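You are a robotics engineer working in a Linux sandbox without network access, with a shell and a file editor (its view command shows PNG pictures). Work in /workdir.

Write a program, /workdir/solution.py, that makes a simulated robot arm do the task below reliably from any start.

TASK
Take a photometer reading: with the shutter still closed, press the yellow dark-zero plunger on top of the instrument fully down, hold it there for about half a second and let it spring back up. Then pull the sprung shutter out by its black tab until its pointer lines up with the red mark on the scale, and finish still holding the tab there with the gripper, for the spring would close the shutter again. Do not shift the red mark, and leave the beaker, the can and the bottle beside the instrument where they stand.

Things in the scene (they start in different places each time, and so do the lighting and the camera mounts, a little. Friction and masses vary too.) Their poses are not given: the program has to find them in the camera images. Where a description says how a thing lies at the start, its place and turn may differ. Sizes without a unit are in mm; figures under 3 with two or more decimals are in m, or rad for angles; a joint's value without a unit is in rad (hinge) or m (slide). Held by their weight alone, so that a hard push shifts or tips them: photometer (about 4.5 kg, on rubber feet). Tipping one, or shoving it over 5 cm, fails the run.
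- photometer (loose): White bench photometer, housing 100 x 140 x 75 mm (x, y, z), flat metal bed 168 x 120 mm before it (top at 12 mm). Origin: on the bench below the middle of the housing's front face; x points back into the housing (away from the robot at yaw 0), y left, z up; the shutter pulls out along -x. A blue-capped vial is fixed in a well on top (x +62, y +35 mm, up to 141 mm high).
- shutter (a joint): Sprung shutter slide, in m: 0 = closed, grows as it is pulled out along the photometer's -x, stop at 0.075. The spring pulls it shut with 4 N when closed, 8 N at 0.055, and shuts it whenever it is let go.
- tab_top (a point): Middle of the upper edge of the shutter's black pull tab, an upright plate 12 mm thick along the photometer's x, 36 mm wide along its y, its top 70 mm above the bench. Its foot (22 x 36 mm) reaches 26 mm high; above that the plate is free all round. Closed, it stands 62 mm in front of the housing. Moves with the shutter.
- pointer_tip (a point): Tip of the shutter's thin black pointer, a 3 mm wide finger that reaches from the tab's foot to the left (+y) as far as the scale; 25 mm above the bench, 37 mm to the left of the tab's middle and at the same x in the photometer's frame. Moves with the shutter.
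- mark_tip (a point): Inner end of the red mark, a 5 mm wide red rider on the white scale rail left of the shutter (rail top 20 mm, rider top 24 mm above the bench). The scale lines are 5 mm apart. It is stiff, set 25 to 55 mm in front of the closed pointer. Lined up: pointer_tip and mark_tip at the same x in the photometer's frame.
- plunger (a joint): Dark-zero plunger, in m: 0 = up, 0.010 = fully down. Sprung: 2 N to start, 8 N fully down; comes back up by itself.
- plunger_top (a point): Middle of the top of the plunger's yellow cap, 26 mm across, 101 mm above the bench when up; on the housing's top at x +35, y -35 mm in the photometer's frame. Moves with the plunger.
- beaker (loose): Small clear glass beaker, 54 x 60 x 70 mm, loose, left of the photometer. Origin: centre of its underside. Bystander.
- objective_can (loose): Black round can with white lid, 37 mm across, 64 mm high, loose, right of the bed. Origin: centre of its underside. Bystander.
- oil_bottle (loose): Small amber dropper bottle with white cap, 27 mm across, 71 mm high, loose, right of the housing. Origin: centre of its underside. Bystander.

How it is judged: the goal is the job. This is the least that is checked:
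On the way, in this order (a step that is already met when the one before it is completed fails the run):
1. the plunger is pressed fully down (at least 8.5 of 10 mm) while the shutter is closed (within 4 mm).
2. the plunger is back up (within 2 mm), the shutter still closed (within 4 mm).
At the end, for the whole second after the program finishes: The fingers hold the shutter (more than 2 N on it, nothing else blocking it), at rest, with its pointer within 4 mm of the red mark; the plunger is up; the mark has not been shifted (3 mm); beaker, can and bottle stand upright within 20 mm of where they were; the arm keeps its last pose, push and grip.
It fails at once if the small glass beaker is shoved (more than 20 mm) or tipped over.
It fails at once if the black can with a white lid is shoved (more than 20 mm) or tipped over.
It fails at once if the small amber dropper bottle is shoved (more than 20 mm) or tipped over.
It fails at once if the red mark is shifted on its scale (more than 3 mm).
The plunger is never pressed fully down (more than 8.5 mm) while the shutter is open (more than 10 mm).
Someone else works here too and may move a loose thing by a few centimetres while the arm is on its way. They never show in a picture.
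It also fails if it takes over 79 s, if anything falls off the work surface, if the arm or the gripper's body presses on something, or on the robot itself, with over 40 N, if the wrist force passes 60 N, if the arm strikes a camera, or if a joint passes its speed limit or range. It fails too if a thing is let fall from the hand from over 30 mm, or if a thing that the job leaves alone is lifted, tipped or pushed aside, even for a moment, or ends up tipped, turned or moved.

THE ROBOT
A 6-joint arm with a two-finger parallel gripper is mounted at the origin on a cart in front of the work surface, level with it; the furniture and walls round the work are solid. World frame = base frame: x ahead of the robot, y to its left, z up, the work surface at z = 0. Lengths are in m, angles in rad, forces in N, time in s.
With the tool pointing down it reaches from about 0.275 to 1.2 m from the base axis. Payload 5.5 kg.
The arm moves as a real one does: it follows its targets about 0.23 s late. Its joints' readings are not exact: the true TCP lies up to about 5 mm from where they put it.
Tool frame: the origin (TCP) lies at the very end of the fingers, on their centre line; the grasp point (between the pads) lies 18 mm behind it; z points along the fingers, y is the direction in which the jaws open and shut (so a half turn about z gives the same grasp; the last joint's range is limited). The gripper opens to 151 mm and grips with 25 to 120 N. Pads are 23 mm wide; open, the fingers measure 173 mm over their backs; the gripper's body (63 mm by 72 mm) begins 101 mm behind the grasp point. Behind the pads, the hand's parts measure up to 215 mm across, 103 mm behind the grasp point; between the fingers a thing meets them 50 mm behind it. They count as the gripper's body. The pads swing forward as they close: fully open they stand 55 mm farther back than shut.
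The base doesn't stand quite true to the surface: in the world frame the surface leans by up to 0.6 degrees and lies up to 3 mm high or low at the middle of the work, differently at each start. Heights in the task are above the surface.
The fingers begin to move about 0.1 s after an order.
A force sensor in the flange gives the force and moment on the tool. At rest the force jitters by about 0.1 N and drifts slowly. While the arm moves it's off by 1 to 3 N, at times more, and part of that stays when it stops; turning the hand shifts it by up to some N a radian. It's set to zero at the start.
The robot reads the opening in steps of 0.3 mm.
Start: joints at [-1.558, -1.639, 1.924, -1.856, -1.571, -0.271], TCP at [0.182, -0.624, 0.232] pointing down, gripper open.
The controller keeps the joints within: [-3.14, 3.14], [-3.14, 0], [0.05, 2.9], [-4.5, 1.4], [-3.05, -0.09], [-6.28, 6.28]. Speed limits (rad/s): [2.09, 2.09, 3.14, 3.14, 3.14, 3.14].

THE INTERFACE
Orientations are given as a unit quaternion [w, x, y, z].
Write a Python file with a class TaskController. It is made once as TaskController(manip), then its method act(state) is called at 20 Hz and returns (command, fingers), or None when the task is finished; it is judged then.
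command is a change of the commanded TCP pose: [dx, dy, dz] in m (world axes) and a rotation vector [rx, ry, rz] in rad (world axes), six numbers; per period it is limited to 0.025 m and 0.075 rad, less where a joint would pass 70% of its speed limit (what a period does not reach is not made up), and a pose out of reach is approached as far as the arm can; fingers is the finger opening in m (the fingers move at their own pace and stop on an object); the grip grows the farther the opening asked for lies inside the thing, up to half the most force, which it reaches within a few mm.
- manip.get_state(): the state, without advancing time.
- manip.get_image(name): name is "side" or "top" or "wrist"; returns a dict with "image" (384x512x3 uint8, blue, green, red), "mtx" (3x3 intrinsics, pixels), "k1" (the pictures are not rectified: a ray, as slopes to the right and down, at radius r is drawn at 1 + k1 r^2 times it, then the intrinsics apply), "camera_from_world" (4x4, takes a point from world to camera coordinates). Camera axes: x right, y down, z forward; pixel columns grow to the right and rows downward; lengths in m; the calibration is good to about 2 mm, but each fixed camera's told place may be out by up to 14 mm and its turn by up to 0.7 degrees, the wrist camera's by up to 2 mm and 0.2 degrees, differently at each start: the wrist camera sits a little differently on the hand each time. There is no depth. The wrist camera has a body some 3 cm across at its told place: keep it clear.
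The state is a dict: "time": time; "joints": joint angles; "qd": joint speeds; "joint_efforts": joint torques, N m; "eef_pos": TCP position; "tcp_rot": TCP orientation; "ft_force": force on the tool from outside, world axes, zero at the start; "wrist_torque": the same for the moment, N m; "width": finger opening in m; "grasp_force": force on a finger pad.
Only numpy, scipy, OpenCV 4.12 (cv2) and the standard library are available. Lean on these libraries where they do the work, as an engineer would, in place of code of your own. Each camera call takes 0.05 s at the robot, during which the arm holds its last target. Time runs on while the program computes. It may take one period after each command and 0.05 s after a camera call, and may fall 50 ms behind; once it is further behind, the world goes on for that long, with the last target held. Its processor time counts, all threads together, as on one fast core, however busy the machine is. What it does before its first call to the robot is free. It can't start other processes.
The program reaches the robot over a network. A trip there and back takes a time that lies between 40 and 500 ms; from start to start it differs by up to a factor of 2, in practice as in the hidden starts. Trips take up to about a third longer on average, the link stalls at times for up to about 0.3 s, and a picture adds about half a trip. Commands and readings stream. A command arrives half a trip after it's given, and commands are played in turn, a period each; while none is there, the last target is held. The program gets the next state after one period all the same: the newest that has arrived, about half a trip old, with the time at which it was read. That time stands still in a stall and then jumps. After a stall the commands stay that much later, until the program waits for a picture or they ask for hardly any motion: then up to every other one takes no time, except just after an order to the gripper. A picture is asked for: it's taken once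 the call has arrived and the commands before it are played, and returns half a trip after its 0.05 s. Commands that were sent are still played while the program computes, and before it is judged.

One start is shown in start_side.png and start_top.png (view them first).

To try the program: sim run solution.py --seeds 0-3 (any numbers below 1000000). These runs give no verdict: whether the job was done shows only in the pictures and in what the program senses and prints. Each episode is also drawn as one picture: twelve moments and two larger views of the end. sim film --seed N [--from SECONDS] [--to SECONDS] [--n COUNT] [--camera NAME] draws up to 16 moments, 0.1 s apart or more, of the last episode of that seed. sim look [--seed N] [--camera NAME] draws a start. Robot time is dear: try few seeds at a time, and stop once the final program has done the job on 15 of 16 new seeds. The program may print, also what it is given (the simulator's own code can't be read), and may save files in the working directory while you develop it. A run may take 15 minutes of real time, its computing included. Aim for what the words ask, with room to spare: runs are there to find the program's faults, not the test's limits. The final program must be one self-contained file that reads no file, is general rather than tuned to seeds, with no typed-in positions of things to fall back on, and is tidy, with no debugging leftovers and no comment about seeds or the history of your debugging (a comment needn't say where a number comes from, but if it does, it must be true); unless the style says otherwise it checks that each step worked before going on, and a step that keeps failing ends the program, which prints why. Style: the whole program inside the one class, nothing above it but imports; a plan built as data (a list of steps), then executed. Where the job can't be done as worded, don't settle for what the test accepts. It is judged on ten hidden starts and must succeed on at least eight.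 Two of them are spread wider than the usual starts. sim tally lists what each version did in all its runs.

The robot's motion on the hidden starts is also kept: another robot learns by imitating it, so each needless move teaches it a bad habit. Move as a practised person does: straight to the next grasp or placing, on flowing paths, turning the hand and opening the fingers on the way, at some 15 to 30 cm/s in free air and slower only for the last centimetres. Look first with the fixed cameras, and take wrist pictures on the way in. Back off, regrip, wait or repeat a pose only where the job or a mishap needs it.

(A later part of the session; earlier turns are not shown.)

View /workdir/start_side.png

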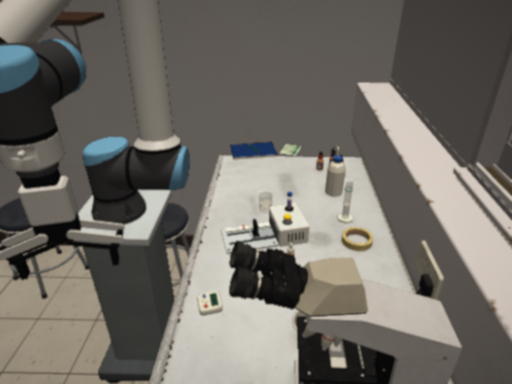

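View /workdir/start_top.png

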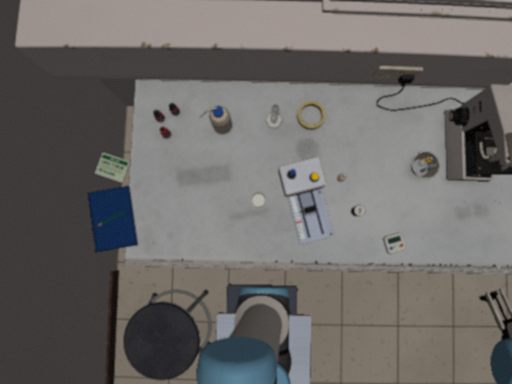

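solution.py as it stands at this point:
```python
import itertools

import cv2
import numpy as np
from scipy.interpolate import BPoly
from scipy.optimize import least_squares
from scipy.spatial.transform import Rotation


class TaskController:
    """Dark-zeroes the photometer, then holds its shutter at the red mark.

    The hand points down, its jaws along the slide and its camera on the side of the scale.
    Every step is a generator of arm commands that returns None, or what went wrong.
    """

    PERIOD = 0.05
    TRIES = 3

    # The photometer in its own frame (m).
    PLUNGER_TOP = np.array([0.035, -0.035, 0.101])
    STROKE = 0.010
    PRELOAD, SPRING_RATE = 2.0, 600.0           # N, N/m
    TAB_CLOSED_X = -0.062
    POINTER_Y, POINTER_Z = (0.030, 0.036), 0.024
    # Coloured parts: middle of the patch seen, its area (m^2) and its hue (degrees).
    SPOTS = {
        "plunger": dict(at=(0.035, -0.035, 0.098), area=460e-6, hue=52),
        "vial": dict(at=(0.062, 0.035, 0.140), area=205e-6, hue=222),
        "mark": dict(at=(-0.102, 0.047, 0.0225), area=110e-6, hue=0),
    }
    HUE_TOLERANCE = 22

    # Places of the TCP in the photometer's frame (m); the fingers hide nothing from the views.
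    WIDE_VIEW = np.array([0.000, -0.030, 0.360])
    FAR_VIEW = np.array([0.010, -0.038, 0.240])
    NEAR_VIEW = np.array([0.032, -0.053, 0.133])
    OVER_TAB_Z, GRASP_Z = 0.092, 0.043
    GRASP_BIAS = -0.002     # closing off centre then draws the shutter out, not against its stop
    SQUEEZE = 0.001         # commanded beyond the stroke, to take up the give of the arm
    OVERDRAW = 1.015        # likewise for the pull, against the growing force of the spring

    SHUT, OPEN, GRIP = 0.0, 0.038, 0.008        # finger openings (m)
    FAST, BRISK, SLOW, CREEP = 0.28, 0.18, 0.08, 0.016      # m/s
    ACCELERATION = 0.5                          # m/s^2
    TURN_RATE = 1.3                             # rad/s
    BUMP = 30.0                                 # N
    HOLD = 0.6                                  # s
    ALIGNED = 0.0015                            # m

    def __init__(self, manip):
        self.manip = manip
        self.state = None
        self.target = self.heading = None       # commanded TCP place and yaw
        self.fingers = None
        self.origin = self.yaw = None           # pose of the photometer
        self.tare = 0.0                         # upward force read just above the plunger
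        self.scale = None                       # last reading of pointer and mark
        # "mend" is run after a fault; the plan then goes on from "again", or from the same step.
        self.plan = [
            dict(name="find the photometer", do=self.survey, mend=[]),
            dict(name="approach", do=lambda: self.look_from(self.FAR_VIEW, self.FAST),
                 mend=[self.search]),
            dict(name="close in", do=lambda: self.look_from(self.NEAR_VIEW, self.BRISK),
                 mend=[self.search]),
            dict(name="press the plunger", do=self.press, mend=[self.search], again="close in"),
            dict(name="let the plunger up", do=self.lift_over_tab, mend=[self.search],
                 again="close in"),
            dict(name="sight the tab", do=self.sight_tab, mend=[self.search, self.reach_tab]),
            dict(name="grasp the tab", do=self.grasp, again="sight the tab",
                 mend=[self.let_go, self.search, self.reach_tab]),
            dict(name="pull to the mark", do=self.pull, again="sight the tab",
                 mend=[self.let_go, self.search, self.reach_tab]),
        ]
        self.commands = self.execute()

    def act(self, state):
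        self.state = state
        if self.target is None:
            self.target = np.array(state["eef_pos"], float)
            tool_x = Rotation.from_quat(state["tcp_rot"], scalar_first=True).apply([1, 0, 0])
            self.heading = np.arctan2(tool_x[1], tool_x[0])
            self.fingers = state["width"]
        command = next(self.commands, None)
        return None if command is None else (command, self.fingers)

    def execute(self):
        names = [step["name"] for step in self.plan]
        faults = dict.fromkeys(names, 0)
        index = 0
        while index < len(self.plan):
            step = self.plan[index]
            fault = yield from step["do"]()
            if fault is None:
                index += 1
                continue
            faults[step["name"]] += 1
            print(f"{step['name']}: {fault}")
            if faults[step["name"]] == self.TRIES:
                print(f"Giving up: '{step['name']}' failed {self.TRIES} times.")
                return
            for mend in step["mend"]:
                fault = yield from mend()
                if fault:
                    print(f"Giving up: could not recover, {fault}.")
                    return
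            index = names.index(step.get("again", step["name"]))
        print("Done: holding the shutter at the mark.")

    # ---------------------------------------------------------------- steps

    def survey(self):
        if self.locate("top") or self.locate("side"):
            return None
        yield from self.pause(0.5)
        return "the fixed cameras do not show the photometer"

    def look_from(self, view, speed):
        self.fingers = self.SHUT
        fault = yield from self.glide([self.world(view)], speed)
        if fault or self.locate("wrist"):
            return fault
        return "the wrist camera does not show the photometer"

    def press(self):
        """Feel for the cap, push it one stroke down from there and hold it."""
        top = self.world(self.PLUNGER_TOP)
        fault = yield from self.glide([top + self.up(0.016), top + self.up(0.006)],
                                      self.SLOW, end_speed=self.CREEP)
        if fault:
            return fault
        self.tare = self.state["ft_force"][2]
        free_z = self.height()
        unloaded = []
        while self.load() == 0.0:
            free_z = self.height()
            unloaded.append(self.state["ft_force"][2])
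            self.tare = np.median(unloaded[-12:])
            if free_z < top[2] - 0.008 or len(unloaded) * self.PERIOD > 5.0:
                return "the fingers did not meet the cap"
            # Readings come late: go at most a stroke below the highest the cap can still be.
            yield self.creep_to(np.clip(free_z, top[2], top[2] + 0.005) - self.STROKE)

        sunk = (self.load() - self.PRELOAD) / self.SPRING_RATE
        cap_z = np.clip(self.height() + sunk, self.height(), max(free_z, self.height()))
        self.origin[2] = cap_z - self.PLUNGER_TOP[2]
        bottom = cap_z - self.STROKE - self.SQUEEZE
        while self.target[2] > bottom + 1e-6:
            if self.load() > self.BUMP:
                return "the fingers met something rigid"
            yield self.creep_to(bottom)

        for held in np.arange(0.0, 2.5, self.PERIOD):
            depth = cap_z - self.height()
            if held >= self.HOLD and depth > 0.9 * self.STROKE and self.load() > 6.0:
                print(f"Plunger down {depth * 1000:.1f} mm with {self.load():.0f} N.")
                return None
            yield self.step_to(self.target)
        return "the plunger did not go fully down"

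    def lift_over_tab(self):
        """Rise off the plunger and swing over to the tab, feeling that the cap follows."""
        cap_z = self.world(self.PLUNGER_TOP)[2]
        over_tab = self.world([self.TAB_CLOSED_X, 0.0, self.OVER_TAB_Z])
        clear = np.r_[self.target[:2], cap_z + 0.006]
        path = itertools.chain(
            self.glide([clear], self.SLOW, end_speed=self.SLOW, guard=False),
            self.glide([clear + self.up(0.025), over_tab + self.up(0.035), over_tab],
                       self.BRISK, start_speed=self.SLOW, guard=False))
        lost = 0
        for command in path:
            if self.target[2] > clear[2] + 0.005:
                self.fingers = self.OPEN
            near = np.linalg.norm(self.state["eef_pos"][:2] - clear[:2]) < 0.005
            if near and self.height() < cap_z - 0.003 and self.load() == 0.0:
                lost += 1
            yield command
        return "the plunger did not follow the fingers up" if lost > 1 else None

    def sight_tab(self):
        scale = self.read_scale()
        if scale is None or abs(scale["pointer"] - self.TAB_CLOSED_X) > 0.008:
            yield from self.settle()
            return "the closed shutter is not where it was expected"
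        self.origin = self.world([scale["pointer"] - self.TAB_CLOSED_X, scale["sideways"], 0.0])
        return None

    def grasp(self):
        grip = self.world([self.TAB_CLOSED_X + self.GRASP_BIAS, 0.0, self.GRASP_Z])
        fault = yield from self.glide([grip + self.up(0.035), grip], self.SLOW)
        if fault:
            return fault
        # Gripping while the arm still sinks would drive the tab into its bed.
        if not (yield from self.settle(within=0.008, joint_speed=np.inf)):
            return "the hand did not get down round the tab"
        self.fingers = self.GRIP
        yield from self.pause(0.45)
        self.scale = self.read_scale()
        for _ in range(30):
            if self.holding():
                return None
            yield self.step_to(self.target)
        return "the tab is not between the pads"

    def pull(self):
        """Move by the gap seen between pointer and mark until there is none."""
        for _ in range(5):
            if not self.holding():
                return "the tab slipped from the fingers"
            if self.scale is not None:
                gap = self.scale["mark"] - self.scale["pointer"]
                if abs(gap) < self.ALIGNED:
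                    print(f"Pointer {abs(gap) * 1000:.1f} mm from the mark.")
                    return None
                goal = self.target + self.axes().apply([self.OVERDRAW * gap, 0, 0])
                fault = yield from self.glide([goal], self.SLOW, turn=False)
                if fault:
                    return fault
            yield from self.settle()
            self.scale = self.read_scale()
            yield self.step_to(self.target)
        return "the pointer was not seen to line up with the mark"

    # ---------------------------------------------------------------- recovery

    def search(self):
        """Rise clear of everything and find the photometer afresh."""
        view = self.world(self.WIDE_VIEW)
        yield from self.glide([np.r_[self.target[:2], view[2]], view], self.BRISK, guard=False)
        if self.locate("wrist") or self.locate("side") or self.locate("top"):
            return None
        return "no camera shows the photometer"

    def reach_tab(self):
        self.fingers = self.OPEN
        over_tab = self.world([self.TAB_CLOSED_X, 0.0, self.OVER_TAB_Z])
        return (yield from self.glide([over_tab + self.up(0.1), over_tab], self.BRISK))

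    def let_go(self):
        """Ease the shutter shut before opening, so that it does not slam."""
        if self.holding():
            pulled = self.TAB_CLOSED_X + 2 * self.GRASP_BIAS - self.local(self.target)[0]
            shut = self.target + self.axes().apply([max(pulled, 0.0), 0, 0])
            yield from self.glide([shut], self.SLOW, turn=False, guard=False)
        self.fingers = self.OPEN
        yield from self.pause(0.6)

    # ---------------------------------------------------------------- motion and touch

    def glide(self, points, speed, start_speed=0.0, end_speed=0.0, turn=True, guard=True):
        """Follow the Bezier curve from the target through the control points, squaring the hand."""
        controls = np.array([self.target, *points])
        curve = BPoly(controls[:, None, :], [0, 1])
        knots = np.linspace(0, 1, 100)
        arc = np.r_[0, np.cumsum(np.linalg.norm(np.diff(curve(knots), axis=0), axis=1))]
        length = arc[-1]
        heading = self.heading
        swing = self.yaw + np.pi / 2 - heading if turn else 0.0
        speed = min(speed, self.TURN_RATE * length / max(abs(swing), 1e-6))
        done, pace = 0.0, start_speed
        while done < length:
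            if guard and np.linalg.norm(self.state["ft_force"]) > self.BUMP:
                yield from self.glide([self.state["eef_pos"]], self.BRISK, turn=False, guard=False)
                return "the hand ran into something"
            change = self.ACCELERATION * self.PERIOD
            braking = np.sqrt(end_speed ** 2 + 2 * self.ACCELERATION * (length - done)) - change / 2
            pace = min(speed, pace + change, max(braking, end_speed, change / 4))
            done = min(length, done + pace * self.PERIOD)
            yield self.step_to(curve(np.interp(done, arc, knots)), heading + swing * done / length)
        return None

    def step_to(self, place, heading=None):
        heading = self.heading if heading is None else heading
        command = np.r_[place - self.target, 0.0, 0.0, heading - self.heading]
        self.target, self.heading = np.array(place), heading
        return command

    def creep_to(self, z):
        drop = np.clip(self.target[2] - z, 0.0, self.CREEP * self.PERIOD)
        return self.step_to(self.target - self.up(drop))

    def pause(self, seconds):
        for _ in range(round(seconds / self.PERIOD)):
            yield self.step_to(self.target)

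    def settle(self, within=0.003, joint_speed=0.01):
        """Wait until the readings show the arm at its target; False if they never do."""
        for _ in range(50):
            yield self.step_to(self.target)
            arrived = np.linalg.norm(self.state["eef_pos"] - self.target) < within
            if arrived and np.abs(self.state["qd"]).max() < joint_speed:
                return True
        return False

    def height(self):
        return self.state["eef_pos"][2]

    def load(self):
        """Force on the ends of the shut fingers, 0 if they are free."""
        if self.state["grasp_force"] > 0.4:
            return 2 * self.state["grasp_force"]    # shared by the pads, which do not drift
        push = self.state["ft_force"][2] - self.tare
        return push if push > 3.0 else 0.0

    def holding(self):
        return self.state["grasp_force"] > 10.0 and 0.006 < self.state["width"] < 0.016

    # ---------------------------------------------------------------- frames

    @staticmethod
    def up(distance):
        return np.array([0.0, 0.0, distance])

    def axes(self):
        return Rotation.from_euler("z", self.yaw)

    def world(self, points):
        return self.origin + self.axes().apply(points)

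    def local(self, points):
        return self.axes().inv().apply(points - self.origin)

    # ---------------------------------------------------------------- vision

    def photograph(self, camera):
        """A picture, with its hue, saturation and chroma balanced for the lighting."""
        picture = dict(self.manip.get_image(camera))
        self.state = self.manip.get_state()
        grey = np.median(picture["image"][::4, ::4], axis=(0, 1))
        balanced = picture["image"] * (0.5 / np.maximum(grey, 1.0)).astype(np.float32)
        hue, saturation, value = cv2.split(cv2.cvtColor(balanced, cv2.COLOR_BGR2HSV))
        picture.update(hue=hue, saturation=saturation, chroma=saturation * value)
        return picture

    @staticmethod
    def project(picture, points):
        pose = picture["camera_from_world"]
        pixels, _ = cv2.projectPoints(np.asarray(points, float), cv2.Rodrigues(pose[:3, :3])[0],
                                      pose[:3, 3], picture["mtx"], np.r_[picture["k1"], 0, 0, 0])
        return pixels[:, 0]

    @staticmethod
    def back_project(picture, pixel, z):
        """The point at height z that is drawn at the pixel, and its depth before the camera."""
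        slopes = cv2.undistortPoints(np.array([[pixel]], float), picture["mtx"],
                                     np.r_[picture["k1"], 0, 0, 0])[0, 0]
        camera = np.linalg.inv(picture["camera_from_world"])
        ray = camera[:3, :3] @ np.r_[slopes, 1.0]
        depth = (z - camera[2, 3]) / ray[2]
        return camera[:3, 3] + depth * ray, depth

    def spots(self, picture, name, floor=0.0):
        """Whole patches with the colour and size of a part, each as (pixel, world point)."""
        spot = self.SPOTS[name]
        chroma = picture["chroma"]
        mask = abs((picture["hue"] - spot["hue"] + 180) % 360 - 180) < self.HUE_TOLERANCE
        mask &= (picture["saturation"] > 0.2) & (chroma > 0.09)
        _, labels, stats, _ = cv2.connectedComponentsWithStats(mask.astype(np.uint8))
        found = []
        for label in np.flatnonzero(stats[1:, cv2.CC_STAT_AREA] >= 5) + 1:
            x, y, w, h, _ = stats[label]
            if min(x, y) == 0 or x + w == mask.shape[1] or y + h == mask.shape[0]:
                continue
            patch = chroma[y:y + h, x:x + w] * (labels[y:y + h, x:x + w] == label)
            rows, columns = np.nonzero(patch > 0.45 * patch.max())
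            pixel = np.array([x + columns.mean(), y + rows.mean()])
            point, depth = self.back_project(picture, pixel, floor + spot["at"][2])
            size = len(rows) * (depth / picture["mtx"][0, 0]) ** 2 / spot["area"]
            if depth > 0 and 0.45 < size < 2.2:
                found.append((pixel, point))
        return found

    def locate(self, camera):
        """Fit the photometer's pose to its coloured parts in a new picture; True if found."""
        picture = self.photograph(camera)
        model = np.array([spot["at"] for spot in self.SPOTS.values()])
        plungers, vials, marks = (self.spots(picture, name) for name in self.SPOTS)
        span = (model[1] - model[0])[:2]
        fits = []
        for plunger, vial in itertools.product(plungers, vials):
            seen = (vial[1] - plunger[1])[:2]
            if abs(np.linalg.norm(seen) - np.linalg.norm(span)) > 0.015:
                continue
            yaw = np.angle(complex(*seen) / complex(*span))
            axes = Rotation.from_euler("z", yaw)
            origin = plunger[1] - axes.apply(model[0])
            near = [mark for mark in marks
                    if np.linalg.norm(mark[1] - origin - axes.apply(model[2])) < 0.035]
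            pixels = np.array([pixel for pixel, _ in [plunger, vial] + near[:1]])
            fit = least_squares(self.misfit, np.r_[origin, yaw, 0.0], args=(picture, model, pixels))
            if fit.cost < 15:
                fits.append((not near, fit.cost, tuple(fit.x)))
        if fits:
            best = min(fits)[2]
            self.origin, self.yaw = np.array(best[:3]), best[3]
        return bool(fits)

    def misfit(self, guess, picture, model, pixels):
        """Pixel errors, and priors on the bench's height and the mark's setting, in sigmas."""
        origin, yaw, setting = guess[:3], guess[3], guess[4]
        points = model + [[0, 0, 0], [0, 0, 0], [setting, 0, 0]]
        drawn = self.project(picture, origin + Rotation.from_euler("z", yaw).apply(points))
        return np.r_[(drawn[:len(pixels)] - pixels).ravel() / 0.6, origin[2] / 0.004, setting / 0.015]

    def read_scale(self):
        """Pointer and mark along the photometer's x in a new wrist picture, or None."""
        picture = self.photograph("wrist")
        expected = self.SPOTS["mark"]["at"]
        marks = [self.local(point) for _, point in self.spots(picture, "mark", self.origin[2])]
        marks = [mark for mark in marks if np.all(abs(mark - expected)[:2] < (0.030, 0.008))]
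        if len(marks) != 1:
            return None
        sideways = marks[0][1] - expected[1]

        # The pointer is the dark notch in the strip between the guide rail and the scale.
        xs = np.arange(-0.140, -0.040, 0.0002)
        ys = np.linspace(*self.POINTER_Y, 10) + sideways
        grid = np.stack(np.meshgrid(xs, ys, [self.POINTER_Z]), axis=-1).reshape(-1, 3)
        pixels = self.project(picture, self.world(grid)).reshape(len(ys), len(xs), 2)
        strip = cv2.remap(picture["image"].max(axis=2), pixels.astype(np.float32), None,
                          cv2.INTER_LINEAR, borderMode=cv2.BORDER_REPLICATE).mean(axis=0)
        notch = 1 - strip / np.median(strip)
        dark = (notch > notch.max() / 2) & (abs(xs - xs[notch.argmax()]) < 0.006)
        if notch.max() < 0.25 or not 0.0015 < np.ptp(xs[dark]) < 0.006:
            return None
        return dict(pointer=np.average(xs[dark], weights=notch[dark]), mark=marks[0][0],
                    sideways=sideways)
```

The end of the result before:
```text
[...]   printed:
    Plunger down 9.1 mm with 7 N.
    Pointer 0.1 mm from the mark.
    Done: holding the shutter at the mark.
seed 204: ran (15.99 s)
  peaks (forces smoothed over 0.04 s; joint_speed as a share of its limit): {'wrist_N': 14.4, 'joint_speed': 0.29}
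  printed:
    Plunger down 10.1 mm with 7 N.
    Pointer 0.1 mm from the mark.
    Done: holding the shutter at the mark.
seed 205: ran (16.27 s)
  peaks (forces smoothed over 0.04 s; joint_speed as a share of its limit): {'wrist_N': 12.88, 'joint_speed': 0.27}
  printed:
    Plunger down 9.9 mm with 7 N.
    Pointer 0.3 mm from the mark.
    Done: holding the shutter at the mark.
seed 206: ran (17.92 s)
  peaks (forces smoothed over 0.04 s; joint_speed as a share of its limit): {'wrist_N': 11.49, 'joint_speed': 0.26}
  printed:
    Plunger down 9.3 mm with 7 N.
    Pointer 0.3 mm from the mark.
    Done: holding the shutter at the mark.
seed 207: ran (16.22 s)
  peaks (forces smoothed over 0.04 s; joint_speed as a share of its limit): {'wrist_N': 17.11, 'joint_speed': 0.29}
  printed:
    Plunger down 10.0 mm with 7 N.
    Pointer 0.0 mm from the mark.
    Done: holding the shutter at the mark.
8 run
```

```bash
cd /workdir; cat > an.py <<'E'
import pickle,glob,numpy as np,cv2
from solution import TaskController as T
np.set_printoptions(precision=1,suppress=True,linewidth=200)
class M:
    def get_image(s,n): return s.p
    def get_state(s): return None
m=M();c=T(m);ims=[]
for f in glob.glob('data/r*.pkl')+glob.glob('old/r*.pkl'):
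    log,pics,o,yaw=pickle.load(open(f,'rb'));c.origin,c.yaw=o,yaw
    for i in range(1,len(log)):
        if log[i][0]['grasp_force']>30 and log[i-1][0]['grasp_force']<=30:
            st=log[i+2][0];F=c.axes().inv().apply(st['ft_force']-log[i-8][0]['ft_force'])
            n=log[i][3]-1;m.p=pics[n][1];r=c.read_scale()
            tcp=c.local(st['eef_pos'])*1e3
            print(f,'dF',F,'tcp',tcp,'cmd',c.local(log[i-3][1])*1e3,'pointer %.1f'%(r['pointer']*1e3),'ptr-tcp %.1f'%(r['pointer']*1e3-tcp[0]))
            if f.startswith('data'): ims+= [cv2.resize(pics[k][1]['image'][100:270,140:330],None,fx=4,fy=4) for k in (n-1,n)]
cv2.imwrite('a.png',cv2.convertScaleAbs(np.vstack([np.hstack(ims[:2]),np.hstack(ims[2:])]),alpha=1.6))
E
python3 an.py
```

View /workdir/a.png

```text
data/r-0.0157.pkl dF [-29.6   0.4  40.5] tcp [-64.    0.7  48. ] cmd [-63.4   0.7  47.5] pointer -61.6 ptr-tcp 2.4
data/r-0.0157.pkl dF [-16.7   0.7  23.9] tcp [-64.3  -0.   43.4] cmd [-64.   0.  43.] pointer -61.8 ptr-tcp 2.5
old/r0.0126.pkl dF [ 4.1  4.3 11.5] tcp [-62.5  -0.1  44.1] cmd [-64.   0.  43.] pointer -62.6 ptr-tcp -0.0
old/r0.0131.pkl dF [3.1 0.4 5.9] tcp [-62.8  -0.   43.8] cmd [-64.  -0.  43.] pointer -63.9 ptr-tcp -1.1
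old/r0.0337.pkl dF [2.6 0.6 7. ] tcp [-63.   -0.   43.8] cmd [-64.   0.  43.] pointer -62.0 ptr-tcp 1.0
old/r0.0300.pkl dF [3.5 3.9 8.8] tcp [-63.   -0.1  43.7] cmd [-64.   0.  43.] pointer -62.0 ptr-tcp 1.1
old/r0.0416.pkl dF [-3.9 -3.2 13.6] tcp [-63.5   0.   43.6] cmd [-64.  -0.  43.] pointer -62.1 ptr-tcp 1.4
old/r0.0105.pkl dF [-5.6 -0.3 15.4] tcp [-63.5  -0.   43.6] cmd [-64.   0.  43.] pointer -61.6 ptr-tcp 2.0
old/r0.0280.pkl dF [ 2.7 -4.3  9.2] tcp [-62.7   0.1  43.9] cmd [-64.   0.  43.] pointer -64.4 ptr-tcp -1.7
old/r-0.0068.pkl dF [ 3.9 -0.9  4.2] tcp [-63.    0.   43.7] cmd [-64.  -0.  43.] pointer -62.9 ptr-tcp 0.1
old/r0.0308.pkl dF [3.1 0.3 5.2] tcp [-62.9  -0.   43.8] cmd [-64.  -0.  43.] pointer -62.4 ptr-tcp 0.6
old/r-0.0118.pkl dF [4.1 3.9 9.3] tcp [-62.8  -0.1  43.9] cmd [-64.  -0.  43.] pointer -62.3 ptr-tcp 0.6
old/r0.0366.pkl dF [2.2 4.4 9. ] tcp [-63.    0.2  45.4] cmd [-63.8   0.4  44.7] pointer -62.0 ptr-tcp 1.0
old/r0.0366.pkl dF [3.4 3.5 8.4] tcp [-63.   -0.1  43.7] cmd [-64.  -0.  43.] pointer -62.0 ptr-tcp 1.1
old/r0.0040.pkl dF [2.6 0.5 5. ] tcp [-62.9  -0.   43.8] cmd [-64.  -0.  43.] pointer -62.2 ptr-tcp 0.7
old/r0.0252.pkl dF [2.6 0.1 6.4] tcp [-63.   -0.   43.7] cmd [-64.  -0.  43.] pointer -62.0 ptr-tcp 1.0
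old/r0.0141.pkl dF [1.6 4.3 8.6] tcp [-63.   -0.1  43.7] cmd [-64.  -0.  43.] pointer -62.0 ptr-tcp 1.0
```

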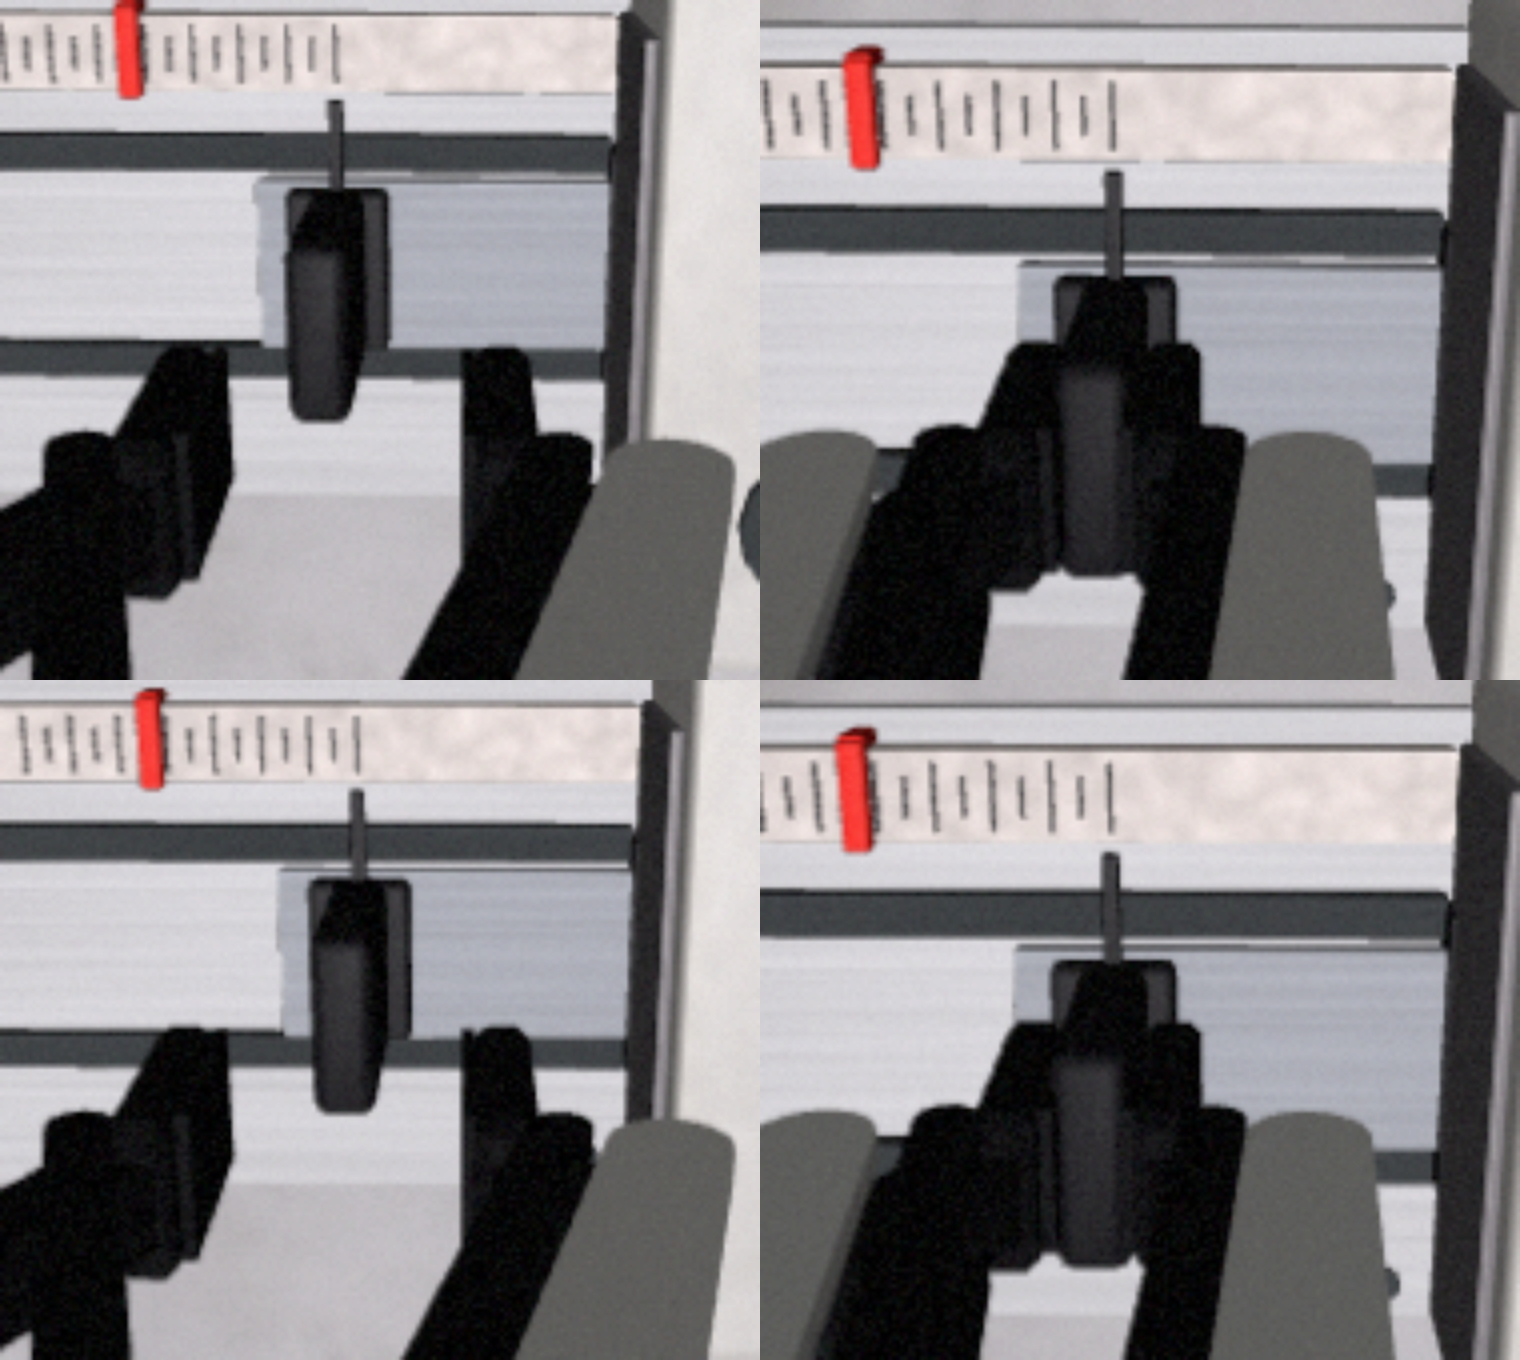

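```bash
cd /workdir; python3 - <<'E'
s=open('solution.py').read()
def rep(a,b):
    global s
    assert s.count(a)==1,a
    s=s.replace(a,b)
rep("GRASP_BIAS = -0.002","GRASP_BIAS = -0.006")
rep("0.0, 0.038, 0.008","0.0, 0.046, 0.008")
rep("2 * self.GRASP_BIAS","self.GRASP_BIAS")
rep("over_tab = self.world([self.TAB_CLOSED_X, 0.0, self.OVER_TAB_Z])\n        clear","over_tab = self.tab(self.OVER_TAB_Z)\n        clear")
rep("self.world([self.TAB_CLOSED_X, 0.0, self.OVER_TAB_Z])","self.tab(self.OVER_TAB_Z)")
rep("self.world([self.TAB_CLOSED_X + self.GRASP_BIAS, 0.0, self.GRASP_Z])","self.tab(self.GRASP_Z)")
rep("""    def local(self""","""    def tab(self, z):
        \"\"\"The point at height z on the line down which the hand takes the closed tab.\"\"\"
        return self.world([self.TAB_CLOSED_X + self.GRASP_BIAS, 0.0, z])

    def local(self""")
rep("Ease the shutter shut before opening","Ease the shutter back before opening")
open('solution.py','w').write(s)
E
mv data/r*.pkl old/; cat solution.py wrap_tail.py > dev.py; sim run dev.py --seeds 109 | grep -v drawn;  sim run dev.py --seeds 15 | grep -v drawn; sed -i "s/+glob.glob('old\/r\*.pkl')//" an.py; python3 an.py
```

View /workdir/a.png

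```text
seed 109: ran (17.5 s)
  peaks (forces smoothed over 0.04 s; joint_speed as a share of its limit): {'wrist_N': 11.9, 'joint_speed': 0.27}
  printed:
    t=0.5 locate top True [596.4 -11.2   0.1] -7.19
    t=4.4 locate wrist True [605.4   9.7   4. ] -7.52
    t=6.1 locate wrist True [605.2  10.    5.5] -7.57
    Plunger down 9.2 mm with 7 N.
    t=10.4 scale z=6.6 {'pointer': -60.73, 'mark': -103.67, 'sideways': 0.45}
    t=13.0 scale z=6.6 {'pointer': -63.83, 'mark': -105.09, 'sideways': 0.26}
    t=15.3 scale z=6.6 {'pointer': -105.55, 'mark': -105.43, 'sideways': 0.18}
    Pointer 0.1 mm from the mark.
    Done: holding the shutter at the mark.
    key -0.0157 depth 10.33 pad 5.6 hold(>9.5) 0.55 end w 9.5 g 48.3 qd 0.0004
1 run
seed 15: ran (16.35 s)
  peaks (forces smoothed over 0.04 s; joint_speed as a share of its limit): {'wrist_N': 14.16, 'joint_speed': 0.32}
  printed:
    t=0.4 locate top True [559.3 197.9   0. ] -22.85
    t=4.6 locate wrist True [560.6 194.8   1.1] -21.60
    t=6.1 locate wrist True [560.6 193.3   1.3] -21.80
    Plunger down 10.1 mm with 7 N.
    t=10.4 scale z=1.8 {'pointer': -63.19, 'mark': -105.89, 'sideways': 1.31}
    t=12.6 scale z=1.8 {'pointer': -68.12, 'mark': -104.18, 'sideways': -0.19}
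    t=14.4 scale z=1.8 {'pointer': -104.34, 'mark': -104.02, 'sideways': 0.12}
    Pointer 0.3 mm from the mark.
    Done: holding the shutter at the mark.
    key 0.0280 depth 10.35 pad 6.5 hold(>9.5) 0.65 end w 9.5 g 49.9 qd 0.0008
1 run
data/r0.0280.pkl dF [ 3.9 -4.1 12.2] tcp [-66.5   0.2  44.1] cmd [-68.   0.  43.] pointer -68.1 ptr-tcp -1.7
data/r-0.0157.pkl dF [2.9 1.3 4.4] tcp [-67.   -0.   43.7] cmd [-68.  -0.  43.] pointer -63.8 ptr-tcp 3.2
```

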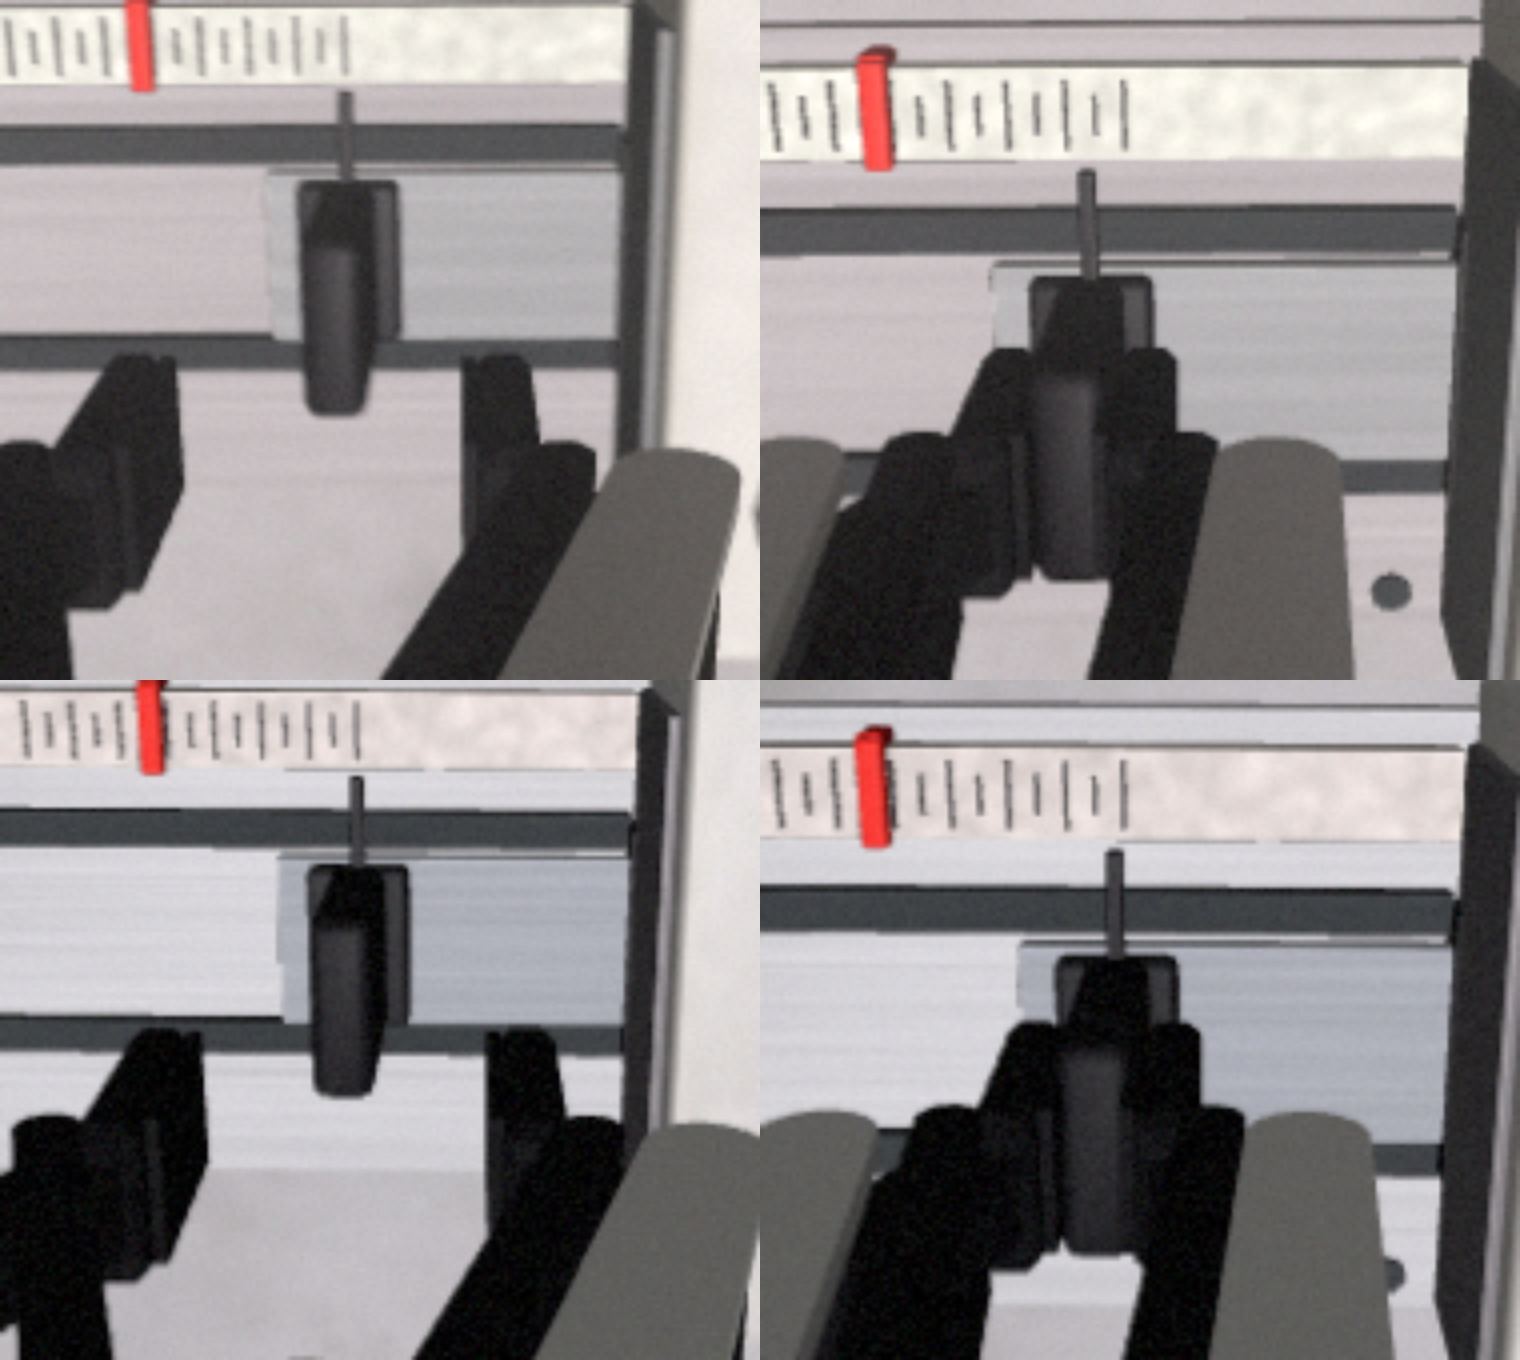

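```bash
cd /workdir; (sim run solution.py --seeds 300-307; sim run solution.py --seeds 308-315) | grep -v -e drawn -e printed: | sed 's/peaks (.*): //' | tr -s ' ' | tr '\n' ' ' | sed 's/seed /\nseed /g'; echo; python3 - <<'E'
import cv2,glob,numpy as np
W=[]
for s in range(300,316):
    im=cv2.imread(glob.glob('/workdir/pics/film_*_%d.png'%s)[0])
    a=im[775:1105,120:600].copy();cv2.putText(a,str(s),(5,20),0,.7,(0,0,255),2);W.append(a)
cv2.imwrite('/workdir/a.png',np.vstack([np.hstack(W[i:i+4]) for i in range(0,16,4)]))
E
sim tally | tail -4; awk 'length>101' solution.py; sed -n '/vision/,$p' solution.py | tail -n +1 | head -120
```

View /workdir/a.png

```text

seed 300: ran (18.53 s)  {'wrist_N': 13.75, 'joint_speed': 0.3}  Plunger down 9.4 mm with 7 N.  Pointer 0.5 mm from the mark.  Done: holding the shutter at the mark. 
seed 301: ran (15.21 s)  {'wrist_N': 24.37, 'joint_speed': 0.31}  Plunger down 10.1 mm with 7 N.  Pointer 0.1 mm from the mark.  Done: holding the shutter at the mark. 
seed 302: ran (18.08 s)  {'wrist_N': 11.89, 'joint_speed': 0.28}  Plunger down 9.1 mm with 7 N.  Pointer 0.3 mm from the mark.  Done: holding the shutter at the mark. 
seed 303: ran (17.38 s)  {'wrist_N': 13.56, 'joint_speed': 0.26}  Plunger down 9.7 mm with 7 N.  Pointer 0.1 mm from the mark.  Done: holding the shutter at the mark. 
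seed 304: ran (16.12 s)  {'wrist_N': 12.85, 'joint_speed': 0.28}  Plunger down 9.6 mm with 7 N.  Pointer 0.1 mm from the mark.  Done: holding the shutter at the mark. 
seed 305: ran (18.3 s)  {'wrist_N': 13.83, 'joint_speed': 0.28}  Plunger down 10.3 mm with 10 N.  Pointer 0.1 mm from the mark.  Done: holding the shutter at the mark. 
seed 306: ran (16.52 s)  {'wrist_N': 13.39, 'joint_speed': 0.29}  Plunger down 9.0 mm with 7 N.  Pointer 0.2 mm from the mark.  Done: holding the shutter at the mark. 
seed 307: ran (18.47 s)  {'wrist_N': 12.7, 'joint_speed': 0.25}  Plunger down 9.4 mm with 7 N.  Pointer 0.1 mm from the mark.  Done: holding the shutter at the mark. 8 run 
seed 308: ran (17.2 s)  {'wrist_N': 12.63, 'joint_speed': 0.26}  Plunger down 9.3 mm with 7 N.  Pointer 0.2 mm from the mark.  Done: holding the shutter at the mark. 
seed 309: ran (15.78 s)  {'wrist_N': 12.78, 'joint_speed': 0.27}  Plunger down 9.8 mm with 7 N.  Pointer 0.1 mm from the mark.  Done: holding the shutter at the mark. 
seed 310: ran (16.3 s)  {'wrist_N': 13.14, 'joint_speed': 0.3}  Plunger down 9.2 mm with 7 N.  Pointer 0.1 mm from the mark.  Done: holding the shutter at the mark. 
seed 311: ran (15.87 s)  {'wrist_N': 12.58, 'joint_speed': 0.28}  Plunger down 9.2 mm with 7 N.  Pointer 0.2 mm from the mark.  Done: holding the shutter at the mark. 
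seed 312: ran (16.31 s)  {'wrist_N': 12.85, 'joint_speed': 0.26}  Plunger down 9.8 mm with 7 N.  Pointer 0.3 mm from the mark.  Done: holding the shutter at the mark. 
seed 313: ran (17.93 s)  {'wrist_N': 10.85, 'joint_speed': 0.26}  Plunger down 9.1 mm with 7 N.  Pointer 0.3 mm from the mark.  Done: holding the shutter at the mark. 
seed 314: ran (16.3 s)  {'wrist_N': 13.91, 'joint_speed': 0.3}  Plunger down 9.5 mm with 7 N.  Pointer 0.3 mm from the mark.  Done: holding the shutter at the mark. 
seed 315: ran (18.8 s)  {'wrist_N': 12.78, 'joint_speed': 0.29}  Plunger down 9.7 mm with 7 N.  Pointer 0.3 mm from the mark.  Done: holding the shutter at the mark. 8 run 
version 11, dev.py: 1 runs, on seeds 109; peak wrist force 50 N, highest fall 0 mm, largest shift of a thing to be left alone 0 mm
version 12, solution.py: 9 runs, on seeds 109,200-207; peak wrist force 39 N, highest fall 0 mm, largest shift of a thing to be left alone 0 mm
version 13, dev.py: 2 runs, on seeds 15,109; peak wrist force 14 N, highest fall 0 mm, largest shift of a thing to be left alone 0 mm
version 14, solution.py as it stands: 16 runs, on seeds 300-315; peak wrist force 24 N, highest fall 0 mm, largest shift of a thing to be left alone 0 mm
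        return np.r_[(drawn[:len(pixels)] - pixels).ravel() / 0.6, origin[2] / 0.004, setting / 0.015]
    # ---------------------------------------------------------------- vision

    def photograph(self, camera):
        """A picture, with its hue, saturation and chroma balanced for the lighting."""
        picture = dict(self.manip.get_image(camera))
        self.state = self.manip.get_state()
        grey = np.median(picture["image"][::4, ::4], axis=(0, 1))
        balanced = picture["image"] * (0.5 / np.maximum(grey, 1.0)).astype(np.float32)
        hue, saturation, value = cv2.split(cv2.cvtColor(balanced, cv2.COLOR_BGR2HSV))
        picture.update(hue=hue, saturation=saturation, chroma=saturation * value)
        return picture

    @staticmethod
    def project(picture, points):
        pose = picture["camera_from_world"]
        pixels, _ = cv2.projectPoints(np.asarray(points, float), cv2.Rodrigues(pose[:3, :3])[0],
                                      pose[:3, 3], picture["mtx"], np.r_[picture["k1"], 0, 0, 0])
        return pixels[:, 0]

    @staticmethod
    def back_project(picture, pixel, z):
        """The point at height z that is drawn at the pixel, and its depth before the camera."""
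        slopes = cv2.undistortPoints(np.array([[pixel]], float), picture["mtx"],
                                     np.r_[picture["k1"], 0, 0, 0])[0, 0]
        camera = np.linalg.inv(picture["camera_from_world"])
        ray = camera[:3, :3] @ np.r_[slopes, 1.0]
        depth = (z - camera[2, 3]) / ray[2]
        return camera[:3, 3] + depth * ray, depth

    def spots(self, picture, name, floor=0.0):
        """Whole patches with the colour and size of a part, each as (pixel, world point)."""
        spot = self.SPOTS[name]
        chroma = picture["chroma"]
        mask = abs((picture["hue"] - spot["hue"] + 180) % 360 - 180) < self.HUE_TOLERANCE
        mask &= (picture["saturation"] > 0.2) & (chroma > 0.09)
        _, labels, stats, _ = cv2.connectedComponentsWithStats(mask.astype(np.uint8))
        found = []
        for label in np.flatnonzero(stats[1:, cv2.CC_STAT_AREA] >= 5) + 1:
            x, y, w, h, _ = stats[label]
            if min(x, y) == 0 or x + w == mask.shape[1] or y + h == mask.shape[0]:
                continue
            patch = chroma[y:y + h, x:x + w] * (labels[y:y + h, x:x + w] == label)
            rows, columns = np.nonzero(patch > 0.45 * patch.max())
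            pixel = np.array([x + columns.mean(), y + rows.mean()])
            point, depth = self.back_project(picture, pixel, floor + spot["at"][2])
            size = len(rows) * (depth / picture["mtx"][0, 0]) ** 2 / spot["area"]
            if depth > 0 and 0.45 < size < 2.2:
                found.append((pixel, point))
        return found

    def locate(self, camera):
        """Fit the photometer's pose to its coloured parts in a new picture; True if found."""
        picture = self.photograph(camera)
        model = np.array([spot["at"] for spot in self.SPOTS.values()])
        plungers, vials, marks = (self.spots(picture, name) for name in self.SPOTS)
        span = (model[1] - model[0])[:2]
        fits = []
        for plunger, vial in itertools.product(plungers, vials):
            seen = (vial[1] - plunger[1])[:2]
            if abs(np.linalg.norm(seen) - np.linalg.norm(span)) > 0.015:
                continue
            yaw = np.angle(complex(*seen) / complex(*span))
            axes = Rotation.from_euler("z", yaw)
            origin = plunger[1] - axes.apply(model[0])
            near = [mark for mark in marks
                    if np.linalg.norm(mark[1] - origin - axes.apply(model[2])) < 0.035]
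            pixels = np.array([pixel for pixel, _ in [plunger, vial] + near[:1]])
            fit = least_squares(self.misfit, np.r_[origin, yaw, 0.0], args=(picture, model, pixels))
            if fit.cost < 15:
                fits.append((not near, fit.cost, tuple(fit.x)))
        if fits:
            best = min(fits)[2]
            self.origin, self.yaw = np.array(best[:3]), best[3]
        return bool(fits)

    def misfit(self, guess, picture, model, pixels):
        """Pixel errors, and priors on the bench's height and the mark's setting, in sigmas."""
        origin, yaw, setting = guess[:3], guess[3], guess[4]
        points = model + [[0, 0, 0], [0, 0, 0], [setting, 0, 0]]
        drawn = self.project(picture, origin + Rotation.from_euler("z", yaw).apply(points))
        return np.r_[(drawn[:len(pixels)] - pixels).ravel() / 0.6, origin[2] / 0.004, setting / 0.015]

    def read_scale(self):
        """Pointer and mark along the photometer's x in a new wrist picture, or None."""
        picture = self.photograph("wrist")
        expected = self.SPOTS["mark"]["at"]
        marks = [self.local(point) for _, point in self.spots(picture, "mark", self.origin[2])]
        marks = [mark for mark in marks if np.all(abs(mark - expected)[:2] < (0.030, 0.008))]
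        if len(marks) != 1:
            return None
        sideways = marks[0][1] - expected[1]

        # The pointer is the dark notch in the strip between the guide rail and the scale.
        xs = np.arange(-0.140, -0.040, 0.0002)
        ys = np.linspace(*self.POINTER_Y, 10) + sideways
        grid = np.stack(np.meshgrid(xs, ys, [self.POINTER_Z]), axis=-1).reshape(-1, 3)
        pixels = self.project(picture, self.world(grid)).reshape(len(ys), len(xs), 2)
        strip = cv2.remap(picture["image"].max(axis=2), pixels.astype(np.float32), None,
                          cv2.INTER_LINEAR, borderMode=cv2.BORDER_REPLICATE).mean(axis=0)
        notch = 1 - strip / np.median(strip)
        dark = (notch > notch.max() / 2) & (abs(xs - xs[notch.argmax()]) < 0.006)
        if notch.max() < 0.25 or not 0.0015 < np.ptp(xs[dark]) < 0.006:
            return None
        return dict(pointer=np.average(xs[dark], weights=notch[dark]), mark=marks[0][0],
                    sideways=sideways)
```

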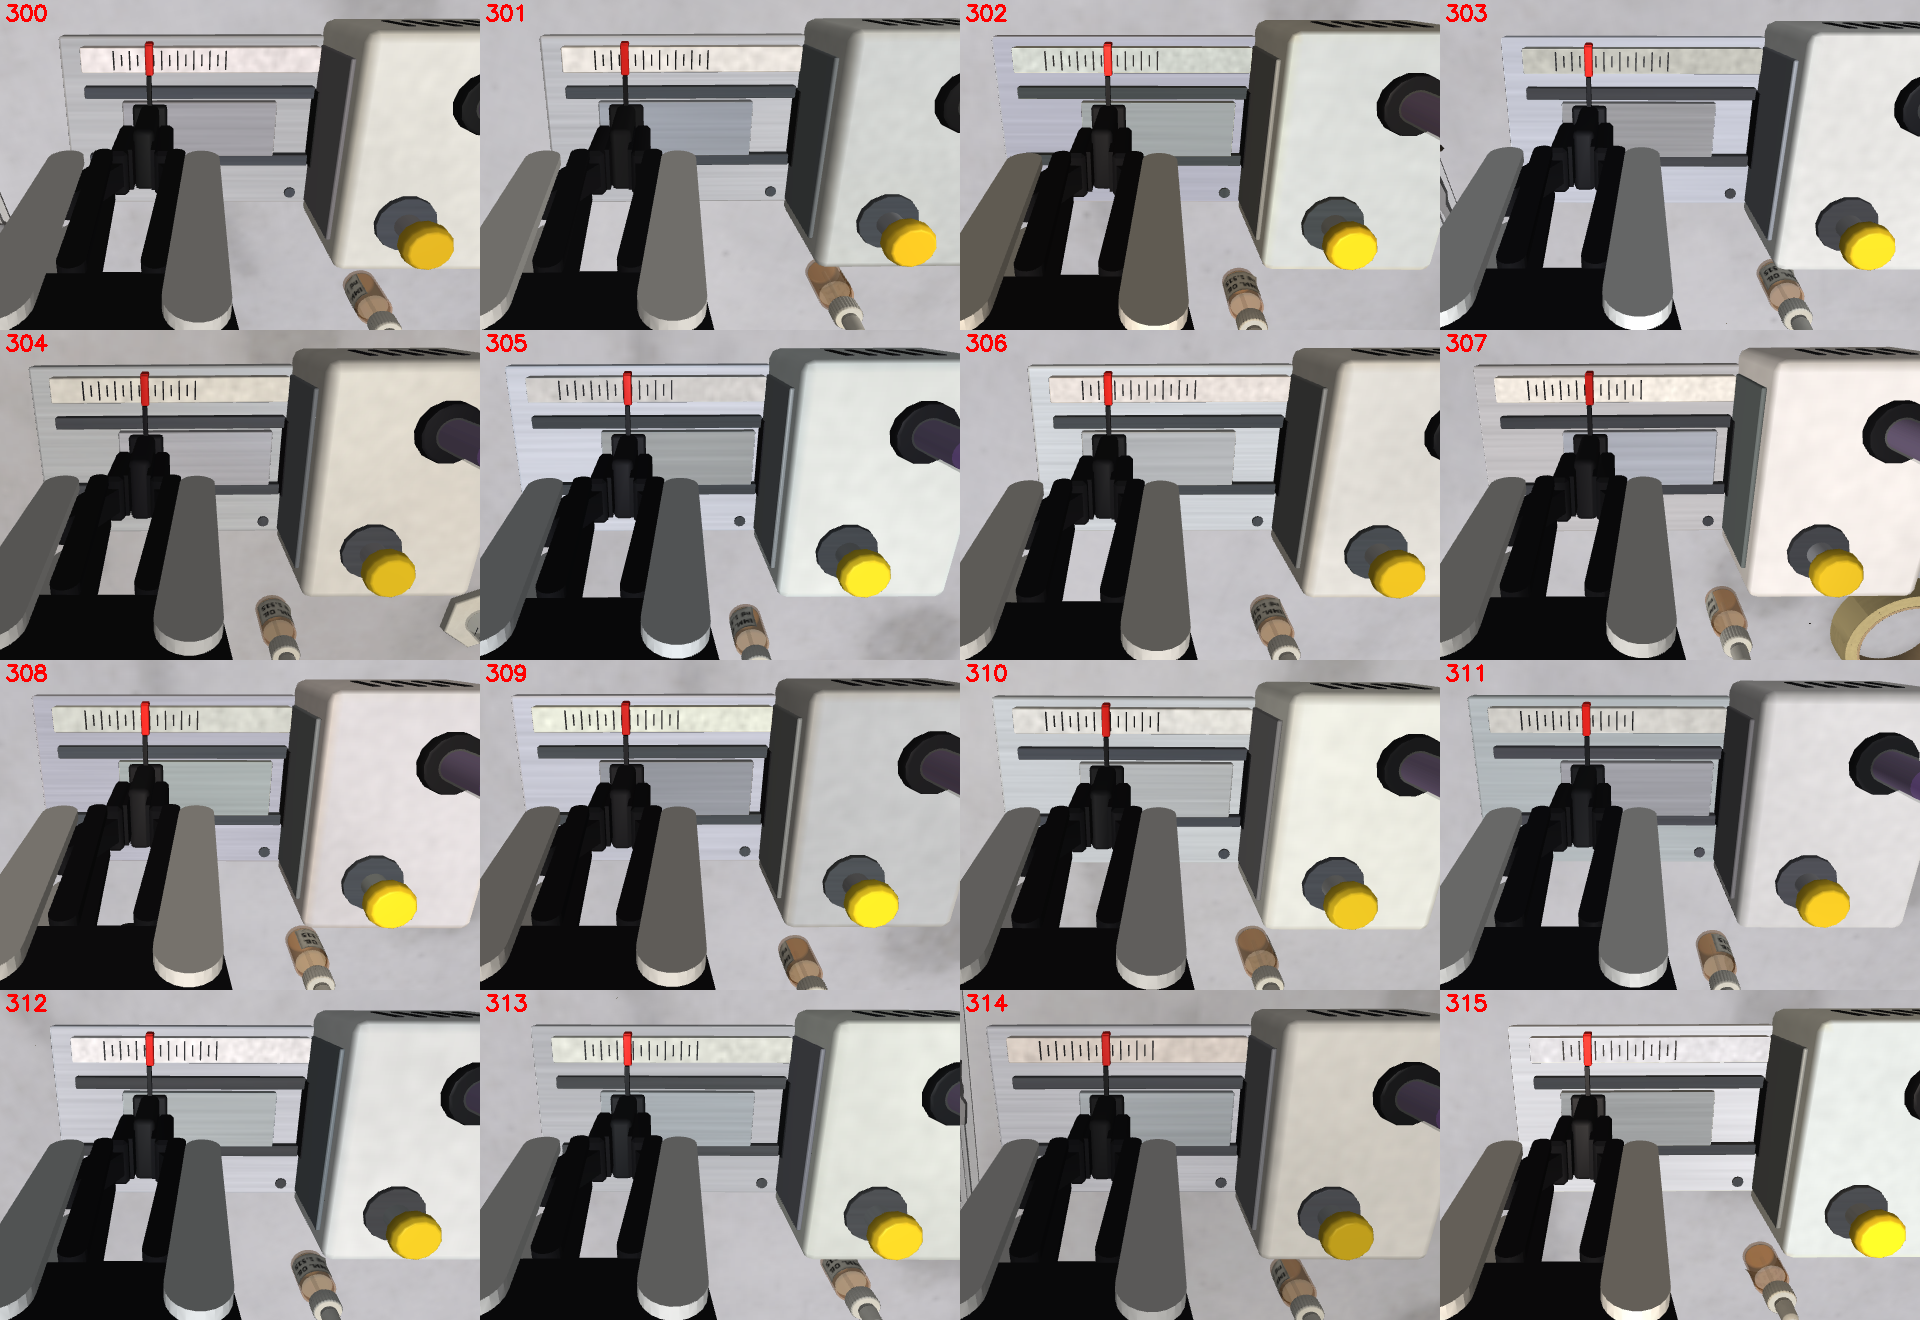

